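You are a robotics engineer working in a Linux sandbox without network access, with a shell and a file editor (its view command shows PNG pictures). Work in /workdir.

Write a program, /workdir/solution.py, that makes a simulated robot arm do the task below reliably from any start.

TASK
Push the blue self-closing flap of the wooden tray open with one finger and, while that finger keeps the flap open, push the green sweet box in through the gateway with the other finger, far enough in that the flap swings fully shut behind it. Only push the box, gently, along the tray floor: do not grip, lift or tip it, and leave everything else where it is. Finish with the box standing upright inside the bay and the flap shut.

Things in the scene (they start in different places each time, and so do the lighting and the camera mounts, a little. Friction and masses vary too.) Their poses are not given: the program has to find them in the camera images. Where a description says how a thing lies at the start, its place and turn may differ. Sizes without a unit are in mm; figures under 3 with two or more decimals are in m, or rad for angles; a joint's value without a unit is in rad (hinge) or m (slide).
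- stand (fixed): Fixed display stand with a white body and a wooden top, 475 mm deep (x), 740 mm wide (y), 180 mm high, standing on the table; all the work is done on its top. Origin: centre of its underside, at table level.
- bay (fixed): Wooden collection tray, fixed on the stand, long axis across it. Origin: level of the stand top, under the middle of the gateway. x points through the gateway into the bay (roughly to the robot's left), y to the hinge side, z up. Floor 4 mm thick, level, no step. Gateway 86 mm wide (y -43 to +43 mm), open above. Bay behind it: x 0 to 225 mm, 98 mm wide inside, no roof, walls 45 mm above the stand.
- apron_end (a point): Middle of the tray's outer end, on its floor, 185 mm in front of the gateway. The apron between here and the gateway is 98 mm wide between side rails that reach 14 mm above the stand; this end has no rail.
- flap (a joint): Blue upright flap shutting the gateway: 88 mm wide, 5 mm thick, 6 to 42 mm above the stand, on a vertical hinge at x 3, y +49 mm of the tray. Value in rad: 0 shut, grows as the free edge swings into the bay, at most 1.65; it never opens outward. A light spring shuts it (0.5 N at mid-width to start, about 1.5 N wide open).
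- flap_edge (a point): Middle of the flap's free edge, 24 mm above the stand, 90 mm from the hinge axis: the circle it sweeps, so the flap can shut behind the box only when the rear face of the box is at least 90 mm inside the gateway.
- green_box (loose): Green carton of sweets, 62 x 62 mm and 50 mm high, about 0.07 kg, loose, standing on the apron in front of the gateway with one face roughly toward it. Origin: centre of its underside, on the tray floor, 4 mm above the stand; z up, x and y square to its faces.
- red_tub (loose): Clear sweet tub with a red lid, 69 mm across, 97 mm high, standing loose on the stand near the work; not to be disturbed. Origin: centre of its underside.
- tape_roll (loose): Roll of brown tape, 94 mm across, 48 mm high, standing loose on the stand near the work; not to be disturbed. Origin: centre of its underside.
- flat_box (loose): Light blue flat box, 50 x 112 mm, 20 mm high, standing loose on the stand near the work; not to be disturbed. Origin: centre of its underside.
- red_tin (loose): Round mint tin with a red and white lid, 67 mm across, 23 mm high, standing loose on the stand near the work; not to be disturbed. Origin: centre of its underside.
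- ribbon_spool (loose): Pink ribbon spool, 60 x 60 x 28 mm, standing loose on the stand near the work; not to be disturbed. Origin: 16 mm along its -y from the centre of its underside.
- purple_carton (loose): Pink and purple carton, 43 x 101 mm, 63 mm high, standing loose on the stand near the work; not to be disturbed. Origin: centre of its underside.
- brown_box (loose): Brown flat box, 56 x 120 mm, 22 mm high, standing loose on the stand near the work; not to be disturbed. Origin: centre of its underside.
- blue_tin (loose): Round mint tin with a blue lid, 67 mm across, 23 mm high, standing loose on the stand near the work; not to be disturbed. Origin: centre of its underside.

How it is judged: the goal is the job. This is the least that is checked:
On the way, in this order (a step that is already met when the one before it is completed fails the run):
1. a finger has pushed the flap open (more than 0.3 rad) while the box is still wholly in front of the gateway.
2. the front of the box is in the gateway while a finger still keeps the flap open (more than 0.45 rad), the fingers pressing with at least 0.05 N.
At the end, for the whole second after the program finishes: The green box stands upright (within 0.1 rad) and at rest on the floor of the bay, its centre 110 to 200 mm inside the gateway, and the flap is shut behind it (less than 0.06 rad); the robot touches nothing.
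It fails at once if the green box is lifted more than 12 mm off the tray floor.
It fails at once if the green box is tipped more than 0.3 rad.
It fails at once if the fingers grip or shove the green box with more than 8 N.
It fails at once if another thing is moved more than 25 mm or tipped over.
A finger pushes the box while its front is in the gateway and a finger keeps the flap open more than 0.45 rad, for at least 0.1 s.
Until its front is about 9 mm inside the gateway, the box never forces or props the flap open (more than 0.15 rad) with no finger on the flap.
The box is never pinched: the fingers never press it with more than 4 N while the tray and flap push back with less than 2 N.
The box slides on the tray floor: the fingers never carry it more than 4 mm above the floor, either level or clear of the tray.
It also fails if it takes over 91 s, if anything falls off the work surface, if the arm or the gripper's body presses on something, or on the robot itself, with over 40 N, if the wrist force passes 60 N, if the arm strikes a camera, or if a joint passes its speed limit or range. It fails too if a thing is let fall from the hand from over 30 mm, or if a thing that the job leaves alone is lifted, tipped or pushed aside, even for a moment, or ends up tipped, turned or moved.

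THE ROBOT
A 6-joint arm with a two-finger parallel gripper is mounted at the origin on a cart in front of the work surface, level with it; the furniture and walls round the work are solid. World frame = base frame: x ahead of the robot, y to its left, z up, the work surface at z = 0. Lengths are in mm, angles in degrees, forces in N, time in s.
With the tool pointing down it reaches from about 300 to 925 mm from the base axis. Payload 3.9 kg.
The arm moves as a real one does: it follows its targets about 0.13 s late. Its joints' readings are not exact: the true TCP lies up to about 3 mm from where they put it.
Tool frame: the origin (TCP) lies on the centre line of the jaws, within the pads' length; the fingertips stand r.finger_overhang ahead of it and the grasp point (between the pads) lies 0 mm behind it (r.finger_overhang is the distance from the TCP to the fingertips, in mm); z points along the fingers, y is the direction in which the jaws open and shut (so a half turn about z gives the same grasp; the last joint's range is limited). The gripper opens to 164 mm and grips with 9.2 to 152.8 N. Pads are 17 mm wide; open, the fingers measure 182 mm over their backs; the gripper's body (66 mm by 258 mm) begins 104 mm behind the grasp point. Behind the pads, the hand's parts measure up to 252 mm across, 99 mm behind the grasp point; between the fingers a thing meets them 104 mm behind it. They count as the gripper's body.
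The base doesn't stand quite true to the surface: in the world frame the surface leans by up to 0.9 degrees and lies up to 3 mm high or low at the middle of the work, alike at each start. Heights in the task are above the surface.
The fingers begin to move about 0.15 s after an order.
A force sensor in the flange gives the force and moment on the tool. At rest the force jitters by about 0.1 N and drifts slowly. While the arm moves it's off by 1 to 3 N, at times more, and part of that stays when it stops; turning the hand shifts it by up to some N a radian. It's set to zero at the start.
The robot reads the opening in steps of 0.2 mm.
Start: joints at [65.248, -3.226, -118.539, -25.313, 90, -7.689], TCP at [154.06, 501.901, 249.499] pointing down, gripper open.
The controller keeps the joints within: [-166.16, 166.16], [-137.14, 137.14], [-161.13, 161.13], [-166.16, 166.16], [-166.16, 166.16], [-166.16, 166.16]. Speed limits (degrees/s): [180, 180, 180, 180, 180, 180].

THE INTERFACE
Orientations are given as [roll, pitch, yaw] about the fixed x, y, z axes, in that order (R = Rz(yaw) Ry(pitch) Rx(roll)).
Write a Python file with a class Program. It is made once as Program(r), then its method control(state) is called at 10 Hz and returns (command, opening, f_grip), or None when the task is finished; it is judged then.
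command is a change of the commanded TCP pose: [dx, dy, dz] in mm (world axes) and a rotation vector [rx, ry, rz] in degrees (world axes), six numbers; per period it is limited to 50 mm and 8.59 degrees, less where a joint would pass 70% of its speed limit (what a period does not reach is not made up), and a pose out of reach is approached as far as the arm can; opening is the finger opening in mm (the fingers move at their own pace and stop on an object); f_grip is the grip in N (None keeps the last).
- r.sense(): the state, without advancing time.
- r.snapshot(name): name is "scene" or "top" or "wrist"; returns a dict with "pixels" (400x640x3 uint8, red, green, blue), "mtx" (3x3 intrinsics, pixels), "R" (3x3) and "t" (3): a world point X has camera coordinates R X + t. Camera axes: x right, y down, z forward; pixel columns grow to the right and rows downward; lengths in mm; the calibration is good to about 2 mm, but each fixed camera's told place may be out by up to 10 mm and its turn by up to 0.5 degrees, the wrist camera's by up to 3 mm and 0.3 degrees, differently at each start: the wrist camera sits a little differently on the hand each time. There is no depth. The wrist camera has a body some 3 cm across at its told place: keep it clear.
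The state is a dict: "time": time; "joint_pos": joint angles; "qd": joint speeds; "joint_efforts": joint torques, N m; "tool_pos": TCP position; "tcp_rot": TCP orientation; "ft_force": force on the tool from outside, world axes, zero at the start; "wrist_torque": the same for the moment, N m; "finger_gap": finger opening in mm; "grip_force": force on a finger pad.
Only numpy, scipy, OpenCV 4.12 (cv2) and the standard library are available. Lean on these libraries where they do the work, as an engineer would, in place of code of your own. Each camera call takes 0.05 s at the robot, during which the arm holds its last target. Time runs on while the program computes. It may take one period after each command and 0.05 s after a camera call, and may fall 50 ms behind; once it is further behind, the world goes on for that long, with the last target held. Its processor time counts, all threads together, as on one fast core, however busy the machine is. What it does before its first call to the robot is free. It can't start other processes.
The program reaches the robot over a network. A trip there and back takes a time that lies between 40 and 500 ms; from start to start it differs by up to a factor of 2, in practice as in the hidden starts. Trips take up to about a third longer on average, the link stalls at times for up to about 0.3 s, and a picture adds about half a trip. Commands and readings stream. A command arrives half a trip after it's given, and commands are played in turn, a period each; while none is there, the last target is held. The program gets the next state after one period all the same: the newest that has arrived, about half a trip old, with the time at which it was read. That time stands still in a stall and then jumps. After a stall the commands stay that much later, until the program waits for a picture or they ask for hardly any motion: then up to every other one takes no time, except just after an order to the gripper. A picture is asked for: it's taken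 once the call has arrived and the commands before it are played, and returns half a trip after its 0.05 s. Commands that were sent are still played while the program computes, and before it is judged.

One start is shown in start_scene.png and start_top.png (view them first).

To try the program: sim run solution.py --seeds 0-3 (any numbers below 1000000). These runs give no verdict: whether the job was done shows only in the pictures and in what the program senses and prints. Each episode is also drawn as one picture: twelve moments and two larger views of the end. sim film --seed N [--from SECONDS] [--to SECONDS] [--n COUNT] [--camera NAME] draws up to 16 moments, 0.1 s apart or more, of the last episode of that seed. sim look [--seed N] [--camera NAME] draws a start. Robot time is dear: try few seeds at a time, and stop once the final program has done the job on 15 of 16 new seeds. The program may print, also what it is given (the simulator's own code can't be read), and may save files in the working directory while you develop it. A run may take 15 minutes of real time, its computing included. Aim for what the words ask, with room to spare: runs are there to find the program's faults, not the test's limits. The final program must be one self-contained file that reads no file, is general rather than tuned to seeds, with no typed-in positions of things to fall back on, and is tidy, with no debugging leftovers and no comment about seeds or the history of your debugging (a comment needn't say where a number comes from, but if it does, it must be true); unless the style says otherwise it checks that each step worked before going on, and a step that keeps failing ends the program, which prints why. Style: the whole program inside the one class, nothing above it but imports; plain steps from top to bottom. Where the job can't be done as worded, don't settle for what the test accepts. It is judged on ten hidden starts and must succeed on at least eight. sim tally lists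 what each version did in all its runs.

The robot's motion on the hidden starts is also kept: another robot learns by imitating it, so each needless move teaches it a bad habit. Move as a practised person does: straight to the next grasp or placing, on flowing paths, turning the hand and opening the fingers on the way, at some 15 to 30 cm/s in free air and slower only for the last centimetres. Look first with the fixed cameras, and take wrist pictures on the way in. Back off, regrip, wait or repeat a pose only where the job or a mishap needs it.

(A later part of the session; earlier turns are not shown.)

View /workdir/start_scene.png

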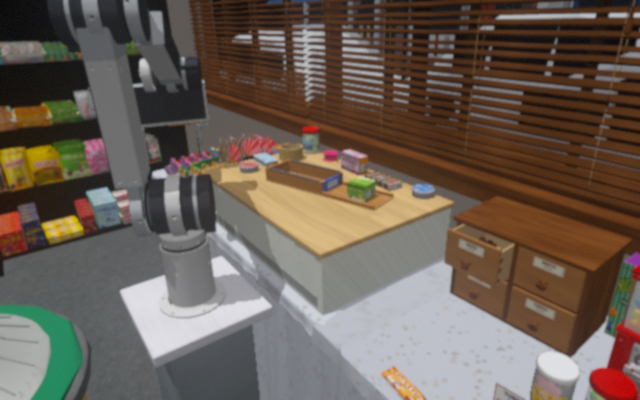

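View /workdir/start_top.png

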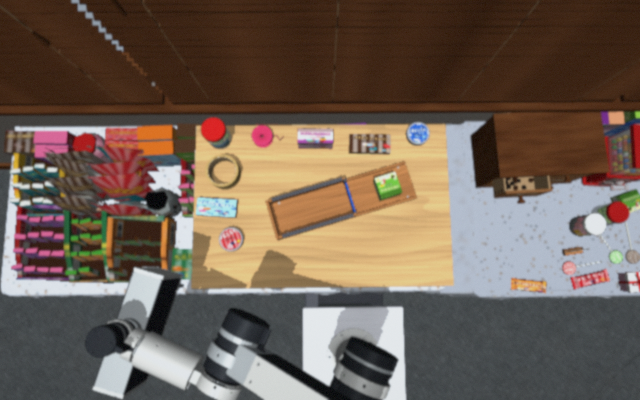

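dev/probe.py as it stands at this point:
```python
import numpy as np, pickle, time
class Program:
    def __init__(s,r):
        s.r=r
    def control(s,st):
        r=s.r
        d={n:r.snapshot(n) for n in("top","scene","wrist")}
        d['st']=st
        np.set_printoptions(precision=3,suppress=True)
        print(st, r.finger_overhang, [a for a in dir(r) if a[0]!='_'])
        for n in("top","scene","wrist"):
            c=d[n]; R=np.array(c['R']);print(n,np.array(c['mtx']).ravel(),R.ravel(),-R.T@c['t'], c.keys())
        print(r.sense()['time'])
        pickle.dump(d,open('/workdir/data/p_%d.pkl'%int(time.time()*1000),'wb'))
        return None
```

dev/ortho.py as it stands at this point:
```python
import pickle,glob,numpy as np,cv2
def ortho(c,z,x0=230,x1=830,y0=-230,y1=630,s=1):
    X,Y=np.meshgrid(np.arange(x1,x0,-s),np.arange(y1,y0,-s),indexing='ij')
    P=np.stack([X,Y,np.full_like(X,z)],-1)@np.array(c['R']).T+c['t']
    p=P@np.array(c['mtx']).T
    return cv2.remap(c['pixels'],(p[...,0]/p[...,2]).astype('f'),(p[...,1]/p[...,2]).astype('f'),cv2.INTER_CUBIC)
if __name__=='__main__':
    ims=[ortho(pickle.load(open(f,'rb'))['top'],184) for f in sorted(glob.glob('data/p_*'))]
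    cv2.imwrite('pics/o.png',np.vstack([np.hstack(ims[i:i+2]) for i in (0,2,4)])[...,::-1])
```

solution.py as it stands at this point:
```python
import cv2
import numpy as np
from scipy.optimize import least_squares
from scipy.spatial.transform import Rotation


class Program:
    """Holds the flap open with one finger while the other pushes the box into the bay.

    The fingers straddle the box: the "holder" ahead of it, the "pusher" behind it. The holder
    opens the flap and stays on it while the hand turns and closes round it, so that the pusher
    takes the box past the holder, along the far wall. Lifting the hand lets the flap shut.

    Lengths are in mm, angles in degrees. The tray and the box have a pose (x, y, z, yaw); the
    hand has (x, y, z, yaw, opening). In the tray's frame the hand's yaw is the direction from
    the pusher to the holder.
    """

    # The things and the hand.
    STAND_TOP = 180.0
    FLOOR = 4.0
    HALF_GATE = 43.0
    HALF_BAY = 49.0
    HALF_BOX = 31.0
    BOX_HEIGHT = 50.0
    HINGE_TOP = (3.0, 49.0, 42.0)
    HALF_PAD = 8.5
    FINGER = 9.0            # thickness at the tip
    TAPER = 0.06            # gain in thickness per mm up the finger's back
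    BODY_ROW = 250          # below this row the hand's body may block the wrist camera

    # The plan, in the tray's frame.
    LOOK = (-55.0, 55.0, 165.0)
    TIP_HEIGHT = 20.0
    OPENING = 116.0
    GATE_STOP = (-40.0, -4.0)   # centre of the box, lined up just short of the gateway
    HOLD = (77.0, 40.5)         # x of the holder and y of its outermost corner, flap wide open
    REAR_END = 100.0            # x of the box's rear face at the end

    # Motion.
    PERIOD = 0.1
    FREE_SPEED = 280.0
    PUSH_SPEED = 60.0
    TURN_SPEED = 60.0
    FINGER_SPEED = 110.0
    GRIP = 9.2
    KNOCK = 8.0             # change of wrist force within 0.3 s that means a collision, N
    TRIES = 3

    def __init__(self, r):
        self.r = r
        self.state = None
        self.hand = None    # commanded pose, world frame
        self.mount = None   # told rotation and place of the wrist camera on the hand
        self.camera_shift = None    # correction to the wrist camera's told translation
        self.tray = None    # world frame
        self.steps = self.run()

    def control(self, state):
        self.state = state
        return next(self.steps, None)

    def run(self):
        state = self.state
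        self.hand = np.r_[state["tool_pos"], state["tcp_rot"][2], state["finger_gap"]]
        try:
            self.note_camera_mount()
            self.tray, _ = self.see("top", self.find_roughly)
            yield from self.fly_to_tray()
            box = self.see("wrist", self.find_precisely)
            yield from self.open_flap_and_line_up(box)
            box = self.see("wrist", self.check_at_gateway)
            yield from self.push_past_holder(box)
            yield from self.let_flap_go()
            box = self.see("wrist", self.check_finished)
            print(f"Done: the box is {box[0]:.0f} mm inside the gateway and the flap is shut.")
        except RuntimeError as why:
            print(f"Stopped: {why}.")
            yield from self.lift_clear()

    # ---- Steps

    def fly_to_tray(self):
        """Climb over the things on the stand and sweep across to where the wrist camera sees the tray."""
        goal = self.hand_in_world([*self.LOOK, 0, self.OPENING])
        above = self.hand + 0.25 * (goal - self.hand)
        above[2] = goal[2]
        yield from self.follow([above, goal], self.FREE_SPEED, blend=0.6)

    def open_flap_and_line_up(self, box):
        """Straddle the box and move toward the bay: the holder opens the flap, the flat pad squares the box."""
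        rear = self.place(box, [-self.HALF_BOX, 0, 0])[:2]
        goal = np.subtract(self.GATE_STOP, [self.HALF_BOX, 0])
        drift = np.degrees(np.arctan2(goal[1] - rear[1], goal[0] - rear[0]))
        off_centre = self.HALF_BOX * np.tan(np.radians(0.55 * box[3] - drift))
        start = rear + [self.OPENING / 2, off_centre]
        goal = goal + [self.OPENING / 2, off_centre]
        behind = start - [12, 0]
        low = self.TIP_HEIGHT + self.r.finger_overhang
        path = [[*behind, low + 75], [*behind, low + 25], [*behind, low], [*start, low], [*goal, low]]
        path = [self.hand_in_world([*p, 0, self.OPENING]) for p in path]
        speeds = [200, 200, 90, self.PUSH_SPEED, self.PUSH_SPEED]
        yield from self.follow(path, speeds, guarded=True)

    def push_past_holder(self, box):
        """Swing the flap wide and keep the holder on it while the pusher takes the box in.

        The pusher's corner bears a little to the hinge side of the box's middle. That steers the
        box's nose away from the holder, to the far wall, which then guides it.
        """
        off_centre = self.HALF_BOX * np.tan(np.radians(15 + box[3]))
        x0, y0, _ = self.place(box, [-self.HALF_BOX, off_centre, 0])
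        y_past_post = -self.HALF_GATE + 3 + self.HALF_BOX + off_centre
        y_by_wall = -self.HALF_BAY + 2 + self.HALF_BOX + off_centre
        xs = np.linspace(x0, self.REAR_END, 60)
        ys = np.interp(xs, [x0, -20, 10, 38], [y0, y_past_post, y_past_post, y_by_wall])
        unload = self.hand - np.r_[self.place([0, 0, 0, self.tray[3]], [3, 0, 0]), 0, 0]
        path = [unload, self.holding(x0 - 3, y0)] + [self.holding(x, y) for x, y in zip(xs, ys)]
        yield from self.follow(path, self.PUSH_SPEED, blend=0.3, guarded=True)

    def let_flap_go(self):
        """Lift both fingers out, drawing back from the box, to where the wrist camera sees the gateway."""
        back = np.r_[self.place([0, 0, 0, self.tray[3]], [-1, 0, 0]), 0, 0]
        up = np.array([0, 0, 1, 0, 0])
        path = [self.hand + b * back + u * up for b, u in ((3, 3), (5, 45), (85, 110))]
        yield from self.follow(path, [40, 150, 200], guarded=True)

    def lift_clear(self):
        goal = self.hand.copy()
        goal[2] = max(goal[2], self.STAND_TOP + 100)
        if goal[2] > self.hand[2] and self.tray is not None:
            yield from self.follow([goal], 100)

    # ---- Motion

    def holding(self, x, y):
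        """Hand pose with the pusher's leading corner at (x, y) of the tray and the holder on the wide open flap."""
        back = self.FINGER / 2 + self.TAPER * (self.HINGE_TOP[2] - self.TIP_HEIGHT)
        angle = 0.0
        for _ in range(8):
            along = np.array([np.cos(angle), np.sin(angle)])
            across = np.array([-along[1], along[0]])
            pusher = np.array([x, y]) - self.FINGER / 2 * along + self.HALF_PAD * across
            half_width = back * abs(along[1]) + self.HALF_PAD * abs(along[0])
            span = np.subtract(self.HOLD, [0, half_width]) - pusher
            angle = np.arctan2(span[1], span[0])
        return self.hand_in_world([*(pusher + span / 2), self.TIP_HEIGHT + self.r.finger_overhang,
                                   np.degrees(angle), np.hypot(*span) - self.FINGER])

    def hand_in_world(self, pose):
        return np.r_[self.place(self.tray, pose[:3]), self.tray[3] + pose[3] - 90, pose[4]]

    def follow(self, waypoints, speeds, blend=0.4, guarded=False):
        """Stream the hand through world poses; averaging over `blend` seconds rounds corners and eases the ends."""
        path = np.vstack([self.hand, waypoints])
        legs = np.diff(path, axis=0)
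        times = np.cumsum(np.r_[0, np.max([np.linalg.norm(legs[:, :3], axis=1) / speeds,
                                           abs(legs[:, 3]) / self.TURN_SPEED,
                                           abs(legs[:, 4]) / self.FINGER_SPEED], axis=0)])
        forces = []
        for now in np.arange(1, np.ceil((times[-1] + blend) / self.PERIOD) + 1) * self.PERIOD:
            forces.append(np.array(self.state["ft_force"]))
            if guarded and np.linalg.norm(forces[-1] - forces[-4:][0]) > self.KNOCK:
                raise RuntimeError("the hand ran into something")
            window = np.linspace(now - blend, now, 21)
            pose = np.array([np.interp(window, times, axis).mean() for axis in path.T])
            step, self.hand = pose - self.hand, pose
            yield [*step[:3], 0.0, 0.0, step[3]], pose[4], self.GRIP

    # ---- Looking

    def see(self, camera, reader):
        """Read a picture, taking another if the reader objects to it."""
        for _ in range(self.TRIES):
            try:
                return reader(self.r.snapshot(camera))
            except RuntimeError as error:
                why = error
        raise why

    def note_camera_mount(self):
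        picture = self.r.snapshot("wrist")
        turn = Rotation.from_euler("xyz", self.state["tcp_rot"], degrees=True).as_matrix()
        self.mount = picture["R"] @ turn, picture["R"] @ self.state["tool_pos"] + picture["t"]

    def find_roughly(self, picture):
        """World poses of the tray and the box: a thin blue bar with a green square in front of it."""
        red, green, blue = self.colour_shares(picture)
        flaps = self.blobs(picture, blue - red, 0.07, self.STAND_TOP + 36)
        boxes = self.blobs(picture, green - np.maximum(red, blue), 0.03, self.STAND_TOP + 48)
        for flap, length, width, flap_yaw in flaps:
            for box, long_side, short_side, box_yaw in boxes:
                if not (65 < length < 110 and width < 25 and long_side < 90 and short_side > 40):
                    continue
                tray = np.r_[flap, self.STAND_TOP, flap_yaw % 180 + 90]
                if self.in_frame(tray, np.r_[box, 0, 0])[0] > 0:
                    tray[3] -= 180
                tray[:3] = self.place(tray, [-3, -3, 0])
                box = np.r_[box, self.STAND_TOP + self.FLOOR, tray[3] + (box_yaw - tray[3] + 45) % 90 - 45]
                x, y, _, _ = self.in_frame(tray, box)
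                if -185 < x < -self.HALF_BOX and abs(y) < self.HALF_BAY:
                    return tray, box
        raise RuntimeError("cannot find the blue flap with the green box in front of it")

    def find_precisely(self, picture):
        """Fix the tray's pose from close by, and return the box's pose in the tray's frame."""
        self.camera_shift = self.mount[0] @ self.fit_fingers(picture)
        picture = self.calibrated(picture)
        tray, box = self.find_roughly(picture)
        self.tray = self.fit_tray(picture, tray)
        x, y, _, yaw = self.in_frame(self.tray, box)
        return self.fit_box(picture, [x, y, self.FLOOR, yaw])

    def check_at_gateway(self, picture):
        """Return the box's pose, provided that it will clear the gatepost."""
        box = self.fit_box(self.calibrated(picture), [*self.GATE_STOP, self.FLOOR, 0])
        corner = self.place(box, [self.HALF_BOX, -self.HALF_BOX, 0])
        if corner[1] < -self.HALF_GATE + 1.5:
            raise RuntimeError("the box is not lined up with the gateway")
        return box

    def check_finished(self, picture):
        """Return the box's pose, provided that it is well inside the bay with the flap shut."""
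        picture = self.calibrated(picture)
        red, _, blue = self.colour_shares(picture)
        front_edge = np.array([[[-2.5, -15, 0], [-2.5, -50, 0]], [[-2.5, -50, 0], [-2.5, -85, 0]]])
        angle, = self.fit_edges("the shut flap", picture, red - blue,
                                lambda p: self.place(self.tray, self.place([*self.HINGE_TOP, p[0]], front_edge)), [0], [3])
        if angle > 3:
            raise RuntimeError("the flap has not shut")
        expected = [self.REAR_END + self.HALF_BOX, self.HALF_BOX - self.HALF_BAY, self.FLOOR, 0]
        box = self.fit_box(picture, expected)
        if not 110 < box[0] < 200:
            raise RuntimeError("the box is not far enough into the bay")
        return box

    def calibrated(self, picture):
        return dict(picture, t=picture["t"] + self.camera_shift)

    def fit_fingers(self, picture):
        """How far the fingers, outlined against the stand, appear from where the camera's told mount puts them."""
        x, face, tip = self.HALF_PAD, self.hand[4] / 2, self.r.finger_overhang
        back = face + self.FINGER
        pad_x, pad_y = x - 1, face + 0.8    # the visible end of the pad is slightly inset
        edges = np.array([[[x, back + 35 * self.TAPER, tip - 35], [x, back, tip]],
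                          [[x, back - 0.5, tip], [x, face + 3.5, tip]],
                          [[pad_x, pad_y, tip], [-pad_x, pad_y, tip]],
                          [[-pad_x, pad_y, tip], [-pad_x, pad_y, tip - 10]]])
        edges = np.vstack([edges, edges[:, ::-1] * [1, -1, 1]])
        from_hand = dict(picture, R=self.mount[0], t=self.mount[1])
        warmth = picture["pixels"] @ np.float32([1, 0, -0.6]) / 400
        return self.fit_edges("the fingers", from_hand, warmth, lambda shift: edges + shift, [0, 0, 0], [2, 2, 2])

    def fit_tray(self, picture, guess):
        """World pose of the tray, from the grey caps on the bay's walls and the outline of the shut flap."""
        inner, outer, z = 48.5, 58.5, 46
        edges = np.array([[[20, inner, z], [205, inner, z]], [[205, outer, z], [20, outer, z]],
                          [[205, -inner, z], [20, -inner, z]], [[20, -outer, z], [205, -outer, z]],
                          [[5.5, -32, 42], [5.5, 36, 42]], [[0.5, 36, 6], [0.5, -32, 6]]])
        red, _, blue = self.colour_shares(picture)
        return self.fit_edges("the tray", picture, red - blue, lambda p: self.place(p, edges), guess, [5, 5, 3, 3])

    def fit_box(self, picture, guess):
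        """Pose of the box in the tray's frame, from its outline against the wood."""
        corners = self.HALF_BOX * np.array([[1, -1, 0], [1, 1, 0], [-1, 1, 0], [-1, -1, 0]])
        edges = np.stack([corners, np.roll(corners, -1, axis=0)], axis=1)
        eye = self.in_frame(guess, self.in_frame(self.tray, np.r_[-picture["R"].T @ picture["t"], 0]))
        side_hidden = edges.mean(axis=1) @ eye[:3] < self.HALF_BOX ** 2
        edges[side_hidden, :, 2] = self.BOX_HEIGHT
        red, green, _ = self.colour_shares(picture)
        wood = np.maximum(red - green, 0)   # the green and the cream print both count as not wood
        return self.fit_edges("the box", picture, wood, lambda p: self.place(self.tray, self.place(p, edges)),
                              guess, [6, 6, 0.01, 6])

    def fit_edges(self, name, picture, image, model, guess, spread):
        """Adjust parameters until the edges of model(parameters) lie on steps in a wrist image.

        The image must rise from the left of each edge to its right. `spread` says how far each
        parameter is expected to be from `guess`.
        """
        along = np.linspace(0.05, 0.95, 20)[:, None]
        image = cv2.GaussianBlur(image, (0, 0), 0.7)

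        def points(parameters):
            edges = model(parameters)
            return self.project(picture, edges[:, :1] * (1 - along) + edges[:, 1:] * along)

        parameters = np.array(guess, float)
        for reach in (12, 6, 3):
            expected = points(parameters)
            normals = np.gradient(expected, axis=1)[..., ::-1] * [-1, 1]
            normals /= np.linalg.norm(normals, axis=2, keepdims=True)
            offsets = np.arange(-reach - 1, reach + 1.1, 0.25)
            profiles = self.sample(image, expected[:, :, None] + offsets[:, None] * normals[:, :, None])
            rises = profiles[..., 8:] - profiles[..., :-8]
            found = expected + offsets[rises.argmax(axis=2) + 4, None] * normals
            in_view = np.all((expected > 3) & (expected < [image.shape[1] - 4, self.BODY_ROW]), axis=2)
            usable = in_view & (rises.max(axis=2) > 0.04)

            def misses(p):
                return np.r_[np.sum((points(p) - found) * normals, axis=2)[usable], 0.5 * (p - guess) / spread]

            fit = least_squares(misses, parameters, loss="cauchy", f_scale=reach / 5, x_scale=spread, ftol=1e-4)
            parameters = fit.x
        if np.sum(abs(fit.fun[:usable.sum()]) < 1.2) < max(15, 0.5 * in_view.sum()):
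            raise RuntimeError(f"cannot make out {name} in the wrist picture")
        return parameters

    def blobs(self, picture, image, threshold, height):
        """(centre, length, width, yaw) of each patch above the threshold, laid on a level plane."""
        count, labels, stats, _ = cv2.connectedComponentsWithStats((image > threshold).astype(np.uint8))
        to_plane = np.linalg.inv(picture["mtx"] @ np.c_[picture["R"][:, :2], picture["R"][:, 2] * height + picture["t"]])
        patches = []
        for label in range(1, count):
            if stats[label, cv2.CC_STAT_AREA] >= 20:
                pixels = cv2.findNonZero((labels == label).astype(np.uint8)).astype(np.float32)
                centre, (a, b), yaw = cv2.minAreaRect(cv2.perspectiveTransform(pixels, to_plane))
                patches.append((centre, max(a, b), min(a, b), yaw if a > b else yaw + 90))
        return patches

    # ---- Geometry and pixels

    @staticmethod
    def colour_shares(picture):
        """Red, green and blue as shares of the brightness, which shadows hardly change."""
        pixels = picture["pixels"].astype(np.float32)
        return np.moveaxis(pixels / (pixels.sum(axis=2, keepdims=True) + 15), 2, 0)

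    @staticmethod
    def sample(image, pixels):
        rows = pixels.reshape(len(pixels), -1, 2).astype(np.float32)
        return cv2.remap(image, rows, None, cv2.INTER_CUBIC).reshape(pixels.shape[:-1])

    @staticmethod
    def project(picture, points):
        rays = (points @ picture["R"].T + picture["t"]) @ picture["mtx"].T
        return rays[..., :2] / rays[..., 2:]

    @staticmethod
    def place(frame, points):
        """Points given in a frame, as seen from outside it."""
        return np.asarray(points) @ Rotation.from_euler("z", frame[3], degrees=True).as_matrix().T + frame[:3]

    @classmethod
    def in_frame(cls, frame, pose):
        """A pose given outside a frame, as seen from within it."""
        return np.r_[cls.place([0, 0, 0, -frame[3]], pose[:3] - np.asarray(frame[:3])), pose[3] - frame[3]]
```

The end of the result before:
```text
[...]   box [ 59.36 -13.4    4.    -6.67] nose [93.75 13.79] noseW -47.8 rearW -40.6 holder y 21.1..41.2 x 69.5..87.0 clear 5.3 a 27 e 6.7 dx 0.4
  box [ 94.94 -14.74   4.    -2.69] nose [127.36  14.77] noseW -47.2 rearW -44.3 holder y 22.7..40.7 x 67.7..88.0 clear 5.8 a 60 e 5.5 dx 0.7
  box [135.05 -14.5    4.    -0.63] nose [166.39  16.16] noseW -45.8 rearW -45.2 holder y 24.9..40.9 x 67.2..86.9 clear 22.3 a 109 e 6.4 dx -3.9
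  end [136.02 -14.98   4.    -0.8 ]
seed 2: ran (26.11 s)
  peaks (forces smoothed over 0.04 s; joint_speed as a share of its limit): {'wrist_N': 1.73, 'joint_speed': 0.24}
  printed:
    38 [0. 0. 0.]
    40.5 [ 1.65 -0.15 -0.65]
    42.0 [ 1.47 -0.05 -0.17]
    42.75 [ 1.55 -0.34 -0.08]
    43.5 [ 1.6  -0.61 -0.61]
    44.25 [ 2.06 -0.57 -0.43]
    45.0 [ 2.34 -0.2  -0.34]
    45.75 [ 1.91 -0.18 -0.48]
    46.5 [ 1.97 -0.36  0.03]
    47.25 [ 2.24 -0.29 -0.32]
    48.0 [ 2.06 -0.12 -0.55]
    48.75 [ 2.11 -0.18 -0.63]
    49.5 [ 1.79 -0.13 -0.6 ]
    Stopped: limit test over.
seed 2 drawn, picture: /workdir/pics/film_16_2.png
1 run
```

```bash
cd /workdir; sed -i 's/HOLD = (77.0, 40.5)/HOLD = (77.0, 42.0)/' solution.py
cat > dev/an5.py <<'E'
import sys; sys.path.insert(0,'dev')
import re,types,pickle,glob,numpy as np,cv2
np.set_printoptions(precision=1,suppress=True,linewidth=150)
src=open('solution.py').read().replace("        if np.sum(abs(fit.fun","        print('   %-14s %d/%d'%(name,np.sum(abs(fit.fun[:usable.sum()]) < 1.2),in_view.sum()),'moved',parameters-guess)\n        if np.sum(abs(fit.fun")
ns={}; exec(src,ns); Program=ns['Program']
class R: finger_overhang=11
for f in sorted(glob.glob('data/f_*'))[-int(sys.argv[1]):]:
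    s=Program(R); s.mount,s.camera_shift,s.tray,pics,log=pickle.load(open(f,'rb')); print(f,s.tray,len(pics))
    try:
        s.hand=pics[0][1]; b=s.find_precisely(pics[0][0]); s.check_at_gateway(pics[1][0]); s.check_finished(pics[-1][0])
    except RuntimeError as e: print('ERR',e)
    H=np.array([s.in_frame(s.tray,np.r_[l[0]['tool_pos'],l[0]['tcp_rot'][2]+90]) for l in log]); g=np.array([l[0]['finger_gap'] for l in log])
    k=np.argmax(H[:,2]<54+11+5); P=[s.in_frame(b,np.r_[s.place(H[k],[-g[k]/2,y,0]),0])[0]+31 for y in(-8.5,8.5)]
    F=np.array([l[0]['ft_force'] for l in log])
    hold=np.array([s.place(h,[[gg/2+x,y,0] for x in(0,10.3) for y in(-8.5,8.5)]) for h,gg in zip(H,g)]); m=(H[:,3]>15)&(H[:,2]<40)
    print('   descent clearance %.1f'%-max(P),'dF %.1f'%np.linalg.norm(F[3:]-F[:-3],axis=1)[k-8:].max(),'grip %.2f'%max(l[0]['grip_force'] for l in log),'q6 %.0f'%min(l[0]['joint_pos'][5] for l in log),
      'holder ymin %.1f ymax %.1f xmax %.1f xmin %.1f'%(hold[m,:,1].min(),hold[m,:,1].max(),hold[m,:,0].max(),hold[m,:,0].min()) if m.any() else '')
E
sed 's/STOPS=True/STOPS=False/' dev/wrap_full.py | cat solution.py - > dev/t.py; sim run dev/t.py --seeds 4-9; python3 dev/an5.py 6
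```

```text
seed 4: ran (14.73 s)
  peaks (forces smoothed over 0.04 s; joint_speed as a share of its limit): {'wrist_N': 1.82, 'joint_speed': 0.32}
  printed:
    0.0 find_roughly (array([504.9, -13.8, 180. ,  85. ]), array([ 488.2, -122.1,  184. ,   82.3]))
    3.9 find_precisely [-112.4   -2.     4.    -3.9]
    7.6 check_at_gateway [-39.9  -2.5   4.    0.3]
    12.7 check_finished [136.1 -14.6   4.   -1.1]
    Done: the box is 136 mm inside the gateway and the flap is shut.
seed 5: ran (15.81 s)
  peaks (forces smoothed over 0.04 s; joint_speed as a share of its limit): {'wrist_N': 1.84, 'joint_speed': 0.32}
  printed:
    0.0 find_roughly (array([474.2, -68.7, 180. ,  90.5]), array([ 466.7, -199.6,  184. ,   81.9]))
    4.3 find_precisely [-135.2   -2.2    4.    -5.4]
    8.4 check_at_gateway [-40.1  -2.8   4.    0.1]
    13.6 check_finished [136.3 -14.8   4.   -0.9]
    Done: the box is 136 mm inside the gateway and the flap is shut.
seed 6: ran (3.45 s)
  peaks (forces smoothed over 0.04 s; joint_speed as a share of its limit): {'wrist_N': 0.03, 'joint_speed': 0.0}
  printed:
    Stopped: cannot find the blue flap with the green box in front of it.
seed 7: ran (14.32 s)
  peaks (forces smoothed over 0.04 s; joint_speed as a share of its limit): {'wrist_N': 2.85, 'joint_speed': 0.32}
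  printed:
    0.0 find_roughly (array([480.1, -39.8, 180. ,  88.7]), array([ 465.7, -160.4,  184. ,   89.5]))
    3.8 find_precisely [-125.     5.6    4.     3.6]
    7.3 check_at_gateway [-39.8  -3.4   4.    0.3]
    12.3 check_finished [136.4 -15.2   4.   -1.4]
    Done: the box is 136 mm inside the gateway and the flap is shut.
seed 8: ran (14.28 s)
  peaks (forces smoothed over 0.04 s; joint_speed as a share of its limit): {'wrist_N': 3.73, 'joint_speed': 0.32}
  printed:
    0.0 find_roughly (array([496.8,  52.4, 180. , 103.3]), array([511.5, -46.4, 184. ,  99.9]))
    3.8 find_precisely [-101.9   -2.1    4.    -1.7]
    7.1 check_at_gateway [-41.1  -2.6   4.    0.1]
    12.1 check_finished [136.1 -15.5   4.   -0.3]
    Done: the box is 136 mm inside the gateway and the flap is shut.
seed 9: ran (14.53 s)
  peaks (forces smoothed over 0.04 s; joint_speed as a share of its limit): {'wrist_N': 1.8, 'joint_speed': 0.32}
  printed:
    0.0 find_roughly (array([481.2,  -0.3, 180. , 102.9]), array([ 490.7, -107.3,  184. ,  104.6]))
    4.0 find_precisely [-107.9    6.     4.     4.8]
    7.3 check_at_gateway [-40.7  -2.6   4.    0.2]
    12.4 check_finished [136.7 -14.3   4.   -0.7]
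    Done: the box is 137 mm inside the gateway and the flap is shut.
seed 4 drawn, picture: /workdir/pics/film_22_4.png
seed 5 drawn, picture: /workdir/pics/film_22_5.png
seed 7 drawn, picture: /workdir/pics/film_22_7.png
seed 8 drawn, picture: /workdir/pics/film_22_8.png
seed 9 drawn, picture: /workdir/pics/film_22_9.png
6 run
data/f_1799214117148.pkl None 0
Traceback (most recent call last):
  File "/workdir/dev/an5.py", line 10, in <module>
    s.hand=pics[0][1]; b=s.find_precisely(pics[0][0]); s.check_at_gateway(pics[1][0]); s.check_finished(pics[-1][0])
           ~~~~^^^
IndexError: list index out of range
```

```bash
cd /workdir; sed -i 's/^    try:$/    if not pics: continue\n    try:/' dev/an5.py; python3 dev/an5.py 6; sim run dev/probe.py --seeds 6 | head -1; python3 - <<'E'
import pickle,glob,numpy as np,cv2,sys
sys.path.insert(0,'dev'); from ortho import ortho; from solution import Program
np.set_printoptions(precision=1,suppress=True,linewidth=150)
c=pickle.load(open(sorted(glob.glob('data/p_*'))[-1],'rb'))['top']; s=Program(None)
r,g,b=s.colour_shares(c)
print([np.r_[p[0],p[1:]] for p in s.blobs(c,b-r,.07,216) if 400<p[0][0]<600 and abs(p[0][1])<300])
print([np.r_[p[0],p[1:]] for p in s.blobs(c,g-np.maximum(r,b),.03,228) if 400<p[0][0]<600 and abs(p[0][1])<300])
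im=c['pixels'][110:260,230:460]; m=(np.dstack([(b-r)>.07,g-np.maximum(r,b)>.03,(b-r)>0])*255).astype('u1')[110:260,230:460]
cv2.imwrite('pics/o.png',cv2.resize(np.hstack([im[...,::-1],m]),None,fx=4,fy=4,interpolation=0))
for f in sorted(glob.glob('data/f_*'))[-5:]:
    _,_,tr,pics,log=pickle.load(open(f,'rb'))
    if abs(tr[3]-103.3)<1.5 and tr[1]>30:
        for l,h in log[38:]: print('%.2f'%l['time'],s.in_frame(tr,np.r_[l['tool_pos'],l['tcp_rot'][2]+90]),'%.0f'%l['finger_gap'],s.place([0,0,0,-tr[3]],l['ft_force']),'%.2f'%l['grip_force'])
E
```

View /workdir/pics/o.png

```text
data/f_1799214117148.pkl None 0
data/f_1799214124582.pkl [512.9 -15.5 179.   84.9] 3
   the fingers    158/158 moved [ 1.6 -0.1  2.5]
   the tray       120/120 moved [-0.3  1.6 -1.   0.2]
   the box        80/80 moved [-0.6 -6.   0.   0.4]
   the box        29/38 moved [0.1 1.5 0.  0.3]
   the shut flap  40/40 moved [-0.9]
   the box        55/75 moved [ 5.1  3.4  0.  -1.1]
   descent clearance 11.0 dF 3.1 grip 0.61 q6 -110 holder ymin 23.5 ymax 43.7 xmax 88.4 xmin 66.7
data/f_1799214125909.pkl [477.2 -38.7 177.8  88.6] 3
   the fingers    132/132 moved [ 0.6 -0.9 -1. ]
   the tray       120/120 moved [-0.5  1.8 -2.2 -0.2]
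   the box        59/80 moved [-1.4 -0.3  0.   0.7]
   the box        30/40 moved [0.2 0.6 0.  0.3]
   the shut flap  40/40 moved [-0.9]
   the box        55/75 moved [ 5.4  2.8  0.  -1.4]
   descent clearance 10.9 dF 3.2 grip 0.61 q6 -115 holder ymin 23.8 ymax 43.9 xmax 88.4 xmin 67.4
data/f_1799214126376.pkl [476.1 -69.1 178.5  89.9] 3
   the fingers    160/160 moved [3.2 0.6 1.3]
   the tray       120/120 moved [-0.8  1.7 -1.5  0.4]
   the box        72/80 moved [-2.1 -1.   0.   0.3]
   the box        29/39 moved [-0.1  1.2  0.   0.1]
   the shut flap  40/40 moved [-0.3]
   the box        51/72 moved [ 5.3  3.2  0.  -0.9]
   descent clearance 11.0 dF 3.2 grip 0.64 q6 -120 holder ymin 23.9 ymax 44.6 xmax 88.7 xmin 66.0
data/f_1799214132799.pkl [495.1  57.  177.4 102.8] 3
   the fingers    126/127 moved [ 0.2 -1.1 -0.7]
   the tray       120/120 moved [-0.7  1.8 -2.6 -0.2]
   the box        67/80 moved [-0.4 -7.5  0.  -0.1]
   the box        28/36 moved [-1.1  1.4  0.   0.1]
   the shut flap  40/40 moved [-0.3]
   the box        53/75 moved [ 5.1  2.5  0.  -0.3]
   descent clearance 11.6 dF 2.7 grip 0.69 q6 -118 holder ymin 24.0 ymax 44.0 xmax 88.7 xmin 66.1
data/f_1799214138982.pkl [471.5  -4.5 179.7 102.7] 3
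   the fingers    142/143 moved [ 1.4  1.  -0.4]
   the tray       120/120 moved [-0.5 -0.6 -0.3 -0. ]
   the box        80/80 moved [ 0.3 -5.6  0.   1.1]
   the box        30/40 moved [-0.7  1.4  0.   0.2]
   the shut flap  40/40 moved [0.3]
   the box        53/73 moved [ 5.7  3.7  0.  -0.7]
   descent clearance -676.5 dF 2.5 grip 0.64 q6 -127 holder ymin 23.8 ymax 44.3 xmax 88.5 xmin 65.8
seed 6: ran (2.96 s)
[array([488.3,  30. ,  52.1,   2.9,   1.2])]
[array([470.3, -68.9,  59.9,  48.5,  91.5])]
5.41 [-74.8  23.3 134.2   0.3] 116 [6.  1.1 1.2] 0.00
5.50 [-79.3  14.3 120.6   0.2] 116 [6.2 0.7 0.3] 0.00
5.61 [-83.3   6.1 102.8   0.1] 116 [ 5.3  0.8 -0.1] 0.00
5.72 [-85.6   1.3  85.5   0.1] 116 [ 6.1  0.8 -0.2] 0.00
5.81 [-86.5  -0.4  70.9   0.1] 116 [6.3 0.2 0.3] 0.00
5.92 [-86.7  -0.8  55.6   0.1] 116 [6.  1.4 0. ] 0.00
6.02 [-86.4  -0.7  45.1   0. ] 116 [ 5.6  0.9 -0.3] 0.00
6.10 [-84.9  -0.6  39.1  -0. ] 116 [5.7 1.5 0.1] 0.00
6.21 [-81.2  -0.6  34.4  -0. ] 116 [5.7 1.5 0. ] 0.00
6.31 [-76.3  -0.8  32.3  -0. ] 116 [6.5 0.9 0.2] 0.00
6.40 [-71.   -0.9  31.3  -0. ] 116 [ 5.3  1.  -0.2] 0.16
6.52 [-64.1  -1.1  31.2   0. ] 116 [4.6 1.6 0. ] 0.50
6.62 [-58.1  -1.3  31.3   0. ] 116 [ 5.5  1.3 -0.3] 0.53
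6.72 [-52.1  -1.7  31.5   0. ] 116 [ 4.3  1.2 -0.2] 0.55
6.79 [-47.6  -1.9  31.5   0. ] 116 [ 4.6  1.6 -0.4] 0.55
6.92 [-40.1  -2.3  31.6   0. ] 116 [ 4.8  1.5 -0. ] 0.55
7.01 [-34.6  -2.6  31.7   0. ] 116 [ 5.1  1.1 -0. ] 0.54
7.12 [-28.2  -2.9  31.6   0. ] 116 [ 5.5  1.3 -0. ] 0.52
7.72 [-12.8  -3.4  31.6   0. ] 116 [5.2 1.1 0.6] 0.53
7.85 [-12.7  -3.4  31.5  -0. ] 116 [5.1 1.  0.9] 0.53
7.96 [-12.7  -3.4  31.6  -0. ] 116 [5.1 1.1 0.6] 0.53
8.03 [-12.7  -3.4  31.5  -0. ] 116 [5.  0.9 1. ] 0.51
8.13 [-12.6  -3.3  31.5   0. ] 116 [5.  1.  0.7] 0.37
8.26 [-12.3  -1.9  31.5   0.5] 117 [ 6.2 -0.5 -0.8] 0.42
8.34 [-11.9   0.4  31.5   1.1] 119 [ 5.7 -1.  -0.1] 0.44
8.43 [-11.    3.5  31.5   1.9] 122 [ 6.8 -0.3 -0.3] 0.47
8.54 [-9.2  9.  31.5  3.2] 128 [4.8 0.3 0.3] 0.47
8.65 [-6.2 14.3 31.6  4.6] 135 [ 4.9  0.5 -0.1] 0.47
8.72 [-4.  17.1 31.6  5.5] 140 [ 4.5 -0.1 -0.2] 0.47
8.86 [ 1.7 20.9 31.6  7.3] 142 [4.5 0.6 0.1] 0.55
8.94 [ 5.7 21.5 31.6  8.3] 138 [ 3.9  0.5 -0.1] 0.54
9.06 [12.1 21.1 31.5  9.9] 130 [3.7 0.2 0.1] 0.56
9.13 [16.4 20.7 31.5 11.1] 121 [ 4.6 -0.1 -0.2] 0.48
9.25 [23.2 20.2 31.4 13.1] 109 [5.6 1.4 0.3] 0.57
9.32 [27.1 20.  31.2 14.4] 101 [4.6 0.4 1.1] 0.58
9.46 [35.2 19.2 31.1 17.9] 86 [ 4.   1.3 -0.1] 0.69
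9.53 [39.4 18.7 31.  20.5] 77 [ 5.3  0.8 -0.2] 0.55
9.63 [44.7 17.6 31.  25. ] 67 [4.  0.9 0.9] 0.59
9.76 [50.5 16.1 30.9 31.9] 58 [3.1 0.  0.7] 0.68
9.85 [54.3 15.1 30.9 37.2] 52 [2.7 0.1 0. ] 0.63
9.94 [57.6 14.4 30.8 42.7] 47 [ 2.1 -0.8  0.5] 0.63
10.04 [60.8 13.9 30.9 48.7] 43 [ 1.6 -0.6 -0.6] 0.64
10.14 [63.7 13.6 30.9 54.7] 40 [ 0.9 -1.3  0.7] 0.65
10.22 [65.6 13.4 30.8 59.2] 38 [ 0.4 -1.1 -0.2] 0.64
10.33 [68.4 13.1 30.9 66.2] 37 [-0.1 -1.8 -0.4] 0.64
10.45 [71.1 12.8 30.9 73.2] 37 [-0.6 -2.4  0.2] 0.65
10.55 [73.4 12.7 30.9 79.2] 37 [-0.6 -2.8 -0.3] 0.64
10.66 [76.  12.5 30.9 85.7] 38 [-0.8 -3.3  0.5] 0.59
10.76 [78.4 12.1 30.9 91.7] 39 [-1.3 -3.7 -0.2] 0.55
10.85 [80.8 11.6 30.9 97.1] 39 [-1.3 -4.  -0.1] 0.55
10.95 [ 83.   11.   30.8 102.3] 40 [-1.2 -5.   0.3] 0.55
11.02 [ 84.1  10.7  30.8 104.9] 41 [-0.7 -6.   0.2] 0.55
11.02 [ 84.1  10.7  30.8 104.9] 41 [-0.7 -6.   0.2] 0.55
11.26 [ 85.6   9.9  31.3 108.5] 42 [-1.5 -5.7 -1.6] 0.46
11.34 [ 85.4   9.5  32.2 108.7] 42 [-2.  -6.  -1.3] 0.41
11.46 [ 85.    9.4  33.9 108.8] 42 [-1.4 -5.9 -2.2] 0.41
11.55 [ 84.3   9.5  37.1 108.8] 42 [-1.8 -5.8 -2.6] 0.40
11.64 [ 83.2   9.4  44.  108.7] 42 [-1.6 -5.8 -2.3] 0.40
11.74 [ 80.8   9.2  54.6 108.7] 42 [-0.9 -5.9 -1.3] 0.41
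11.85 [ 75.5   9.1  68.4 108.7] 42 [-0.7 -5.  -0.4] 0.00
11.95 [ 67.4   9.   82.  108.7] 42 [-1.  -5.4 -0.2] 0.00
12.04 [ 56.9   8.9  94.1 108.8] 42 [-1.  -5.2 -1. ] 0.00
12.14 [ 42.9   8.9 107.  108.7] 42 [-1.1 -4.2 -0.1] 0.00
```

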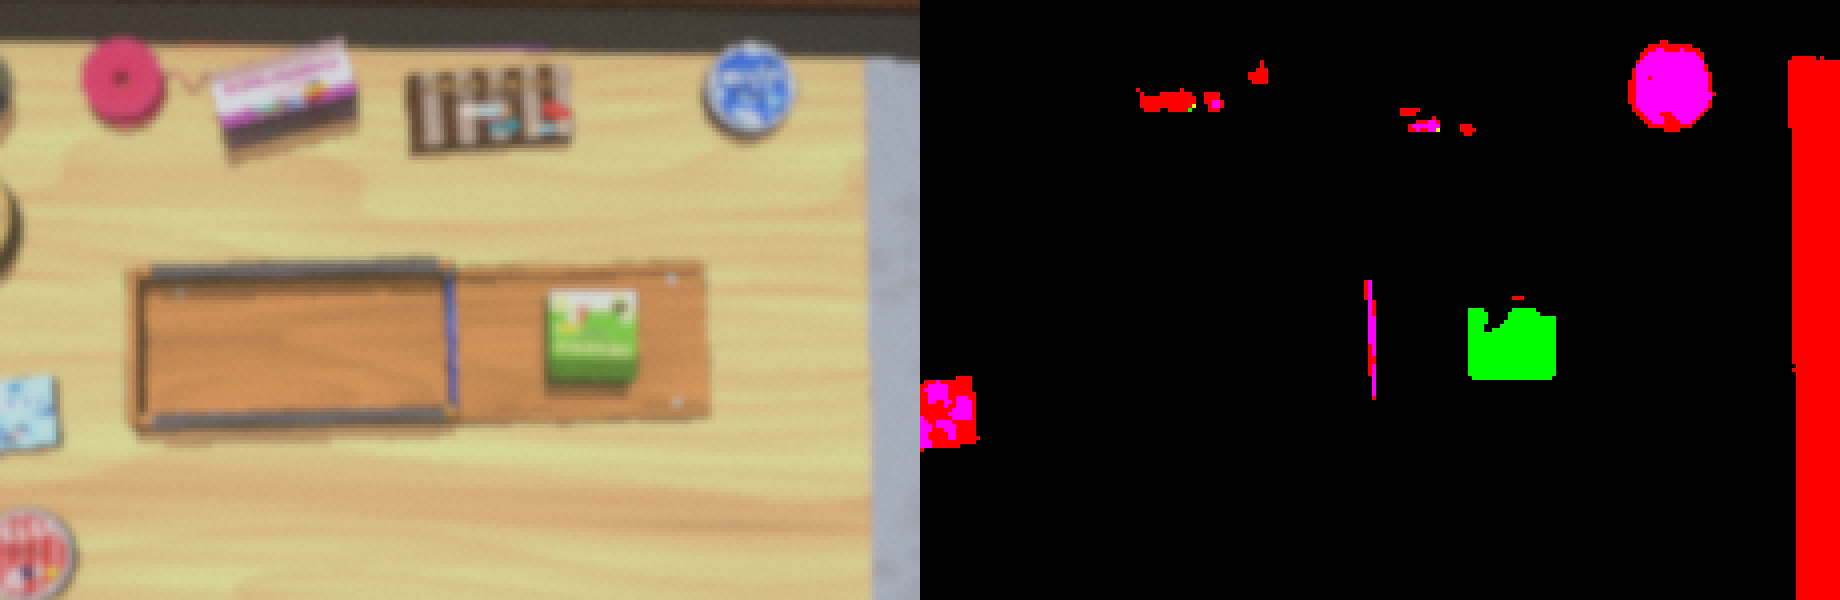

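```bash
cd /workdir; python3 - <<'E'
s=open('solution.py').read()
def rep(a,b):
    global s
    assert s.count(a)==1,(a,s.count(a)); s=s.replace(a,b)
a=s.index('    def find_roughly'); b=s.index('    def find_precisely')
s=s[:a]+'''    def find_roughly(self, picture):
        """World poses of the tray and the box: the green square that has the best tray pattern ahead of it."""
        red, _, blue = self.colour_shares(picture)
        blueness = blue - red
        # Five lines of tray points: the blue flap and the walls' two grey caps, then wood either side of the flap.
        lines = np.linspace([[3, -36, 40], [20, 53, 46], [20, -53, 46], [30, -30, 4], [-25, -30, 4]],
                            [[3, 42, 40], [150, 53, 46], [150, -53, 46], [30, 30, 4], [-25, 30, 4]], 8, axis=1)
        weights = np.array([1, 0.5, 0.5, -1, -1])
        box_places = np.mgrid[-170:-70:3, -24:25:4, 0:1].reshape(3, -1).T
        pattern = lines - box_places[:, None, None]
        best_score, best = 0.35, None
        for centre, box_yaw in self.green_squares(picture):
            for yaw in range(45, 136, 2):
                frame = np.r_[centre, self.STAND_TOP, yaw]
                scores = self.sample(blueness, self.project(picture, self.place(frame, pattern))).mean(axis=2) @ weights
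                if scores.max() > best_score:
                    tray = np.r_[self.place(frame, -box_places[scores.argmax()]), yaw]
                    box = frame + [0, 0, self.FLOOR, (box_yaw - yaw + 45) % 90 - 45]
                    best_score, best = scores.max(), (tray, box)
        if best is None:
            raise RuntimeError("cannot find the tray with the green box in front of its flap")
        return best

'''+s[b:]
a=s.index('    def blobs'); b=s.index('    # ---- Geometry')
s=s[:a]+'''    def green_squares(self, picture):
        """World (centre, yaw) of each green patch that would be the box's size at the height of its lid."""
        red, green, blue = self.colour_shares(picture)
        mask = (green - np.maximum(red, blue) > 0.05).astype(np.uint8)
        lid = self.STAND_TOP + self.FLOOR + self.BOX_HEIGHT
        to_lid = np.linalg.inv(picture["mtx"] @ np.c_[picture["R"][:, :2], picture["R"][:, 2] * lid + picture["t"]])
        for contour in cv2.findContours(mask, cv2.RETR_LIST, cv2.CHAIN_APPROX_SIMPLE)[0]:
            centre, sides, yaw = cv2.minAreaRect(cv2.perspectiveTransform(contour.astype(np.float32), to_lid))
            if min(sides) > 35 and 50 < max(sides) < 95:
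                yield centre, yaw

'''+s[b:]
rep('''    KNOCK = 8.0             # change of wrist force within 0.3 s that means a collision, N
''','''    KNOCK = 12.0            # jump of the wrist force that means a collision, N
    JAM = 3.0               # force on the fingers that means a jam, N
    TOUCH = 0.1             # least force on the fingers while one holds the flap, N
''')
rep('''            if guarded and np.linalg.norm(forces[-1] - forces[-4:][0]) > self.KNOCK:
''','''            jump = np.linalg.norm(forces[-1] - forces[-4:][0])
            if guarded and (jump > self.KNOCK or self.state["grip_force"] > self.JAM):
''')
rep('''    REAR_END = 100.0            # x of the box's rear face at the end
''','''    PUSH_END = 100.0            # x of the corner of the pusher's pad at the end
''')
rep("np.linspace(x0, self.REAR_END, 60)","np.linspace(x0, self.PUSH_END, 60)")
rep("[self.REAR_END + self.HALF_BOX, self.HALF_BOX - self.HALF_BAY,","[self.PUSH_END + self.FINGER / 2 + self.HALF_BOX, self.HALF_BOX - self.HALF_BAY + 2,")
rep('''        """Return the box's pose, provided that it will clear the gatepost."""
''','''        """Return the box's pose, provided that the flap is held and the box will clear the gatepost."""
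        if self.r.sense()["grip_force"] < self.TOUCH:
            raise RuntimeError("the finger is not holding the flap")
''')
rep("pusher's leading corner at","corner of the pusher's pad at")
rep("Hand pose with the corner of the pusher's pad at (x, y) of the tray and the holder on the wide open flap.","Hand pose with the corner of the pusher's pad at the tray's (x, y) and the holder on the open flap.")
rep("self.hand_in_world([*self.LOOK, 0, self.OPENING])","self.hand_in_world([*self.LOOK, 0, self.OPENING])")
open('solution.py','w').write(s)
E
cat > dev/an6.py <<'E'
import pickle,glob,numpy as np,cv2,time
np.set_printoptions(precision=1,suppress=True,linewidth=150)
src=open('solution.py').read().replace("        if best is None:","        print('score %.2f'%best_score,len(list(self.green_squares(picture))),end=' ')\n        if best is None:")
ns={}; exec(src,ns); Program=ns['Program']
class R: finger_overhang=11
for f in sorted(glob.glob('data/p_*')):
    t=time.process_time(); print(*Program(R).find_roughly(pickle.load(open(f,'rb'))['top']),'%.2f'%(time.process_time()-t))
for f in sorted(glob.glob('data/f_*')):
    s=Program(R); s.mount,s.camera_shift,tr,pics,log=pickle.load(open(f,'rb'))
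    if not pics: continue
    s.hand=pics[0][1]; t=time.process_time(); b=s.find_precisely(pics[0][0]); t=time.process_time()-t
    r,rb=s.find_roughly(s.calibrated(pics[0][0])); print(s.tray-tr,b,'rough err',s.in_frame(s.tray,r),s.in_frame(s.tray,rb)-b,'%.2f'%t)
E
python3 dev/an6.py
```

```text
score 0.82 3 [492.8  73.2 180.  109. ] [524.1 -54.6 184.  103.5] 0.21
score 0.83 3 [509.1 -37.8 180.   85. ] [ 489.4 -170.6  184.    94.4] 0.19
score 0.81 4 [515.8   3.6 180.   87. ] [ 494.  -105.4  184.    80.5] 0.25
score 0.77 4 [460.4 -51.  180.   99. ] [ 473.  -181.6  184.    94.1] 0.24
score 0.72 4 [502.  -14.2 180.   85. ] [ 484.7 -120.1  184.    80.8] 0.24
score 0.88 4 [471.5 -67.3 180.   91. ] [ 465.8 -198.4  184.    84.9] 0.25
score 0.60 4 [471.  27. 180.  93.] [468.  -68.3 184.   91.5] 0.24
score 1.09 1 score 1.09 1 [-0. -0.  0. -0.] [-128.     2.2    4.    10.9] rough err [-0.9 -2.5  0.4 -0.2] [ 2.1 -0.3  0.4 -0. ] 0.12
score 1.14 1 score 1.14 1 [ 0.  0. -0.  0.] [-113.     2.7    4.    -5.2] rough err [-1.1 -0.5  2.   0.1] [1.9 0.6 2.  0. ] 0.13
score 1.03 1 score 1.03 1 [-0.  0.  0. -0.] [-133.2   -1.5    4.    -3.9] rough err [-2.1  1.8  2.1 -0.7] [ 3.1  0.8  2.1 -0.7] 0.12
score 0.98 1 score 0.98 1 [ 0.  0. -0.  0.] [-135.7    0.4    4.    -4.1] rough err [-0.3  2.6  1.6 -0.2] [1.3 6.7 1.6 0. ] 0.12
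score 1.02 1 score 1.02 1 [ 0.   0.  -0.1 -0. ] [-112.4   -2.     4.    -3.9] rough err [-0.9 -3.6  1.1  0.1] [ 1.5  6.3  1.1 -0.8] 0.12
score 1.10 1 score 1.10 1 [ 0.   0.  -0.1  0. ] [-125.     5.8    4.     3.6] rough err [-0.7  1.9  2.3 -1.6] [ 2.4 -0.4  2.3 -0.3] 0.12
score 1.09 1 score 1.09 1 [0. 0. 0. 0.] [-135.2   -2.1    4.    -5.4] rough err [-0.9  0.8  1.5 -0.9] [ 3.3  1.   1.5 -0.9] 0.12
score 1.11 1 score 1.11 1 [ 0. -0. -0.  0.] [-101.9   -2.1    4.    -1.8] rough err [ 0.2 -2.8  2.7  0.2] [1.1 7.  2.7 0.1] 0.12
score 0.90 1 score 0.90 1 [ 0.  -0.   0.1  0. ] [-107.8    6.1    4.     4.8] rough err [-0.7  1.2  0.3  0.3] [0.1 6.6 0.3 0.2] 0.11
```

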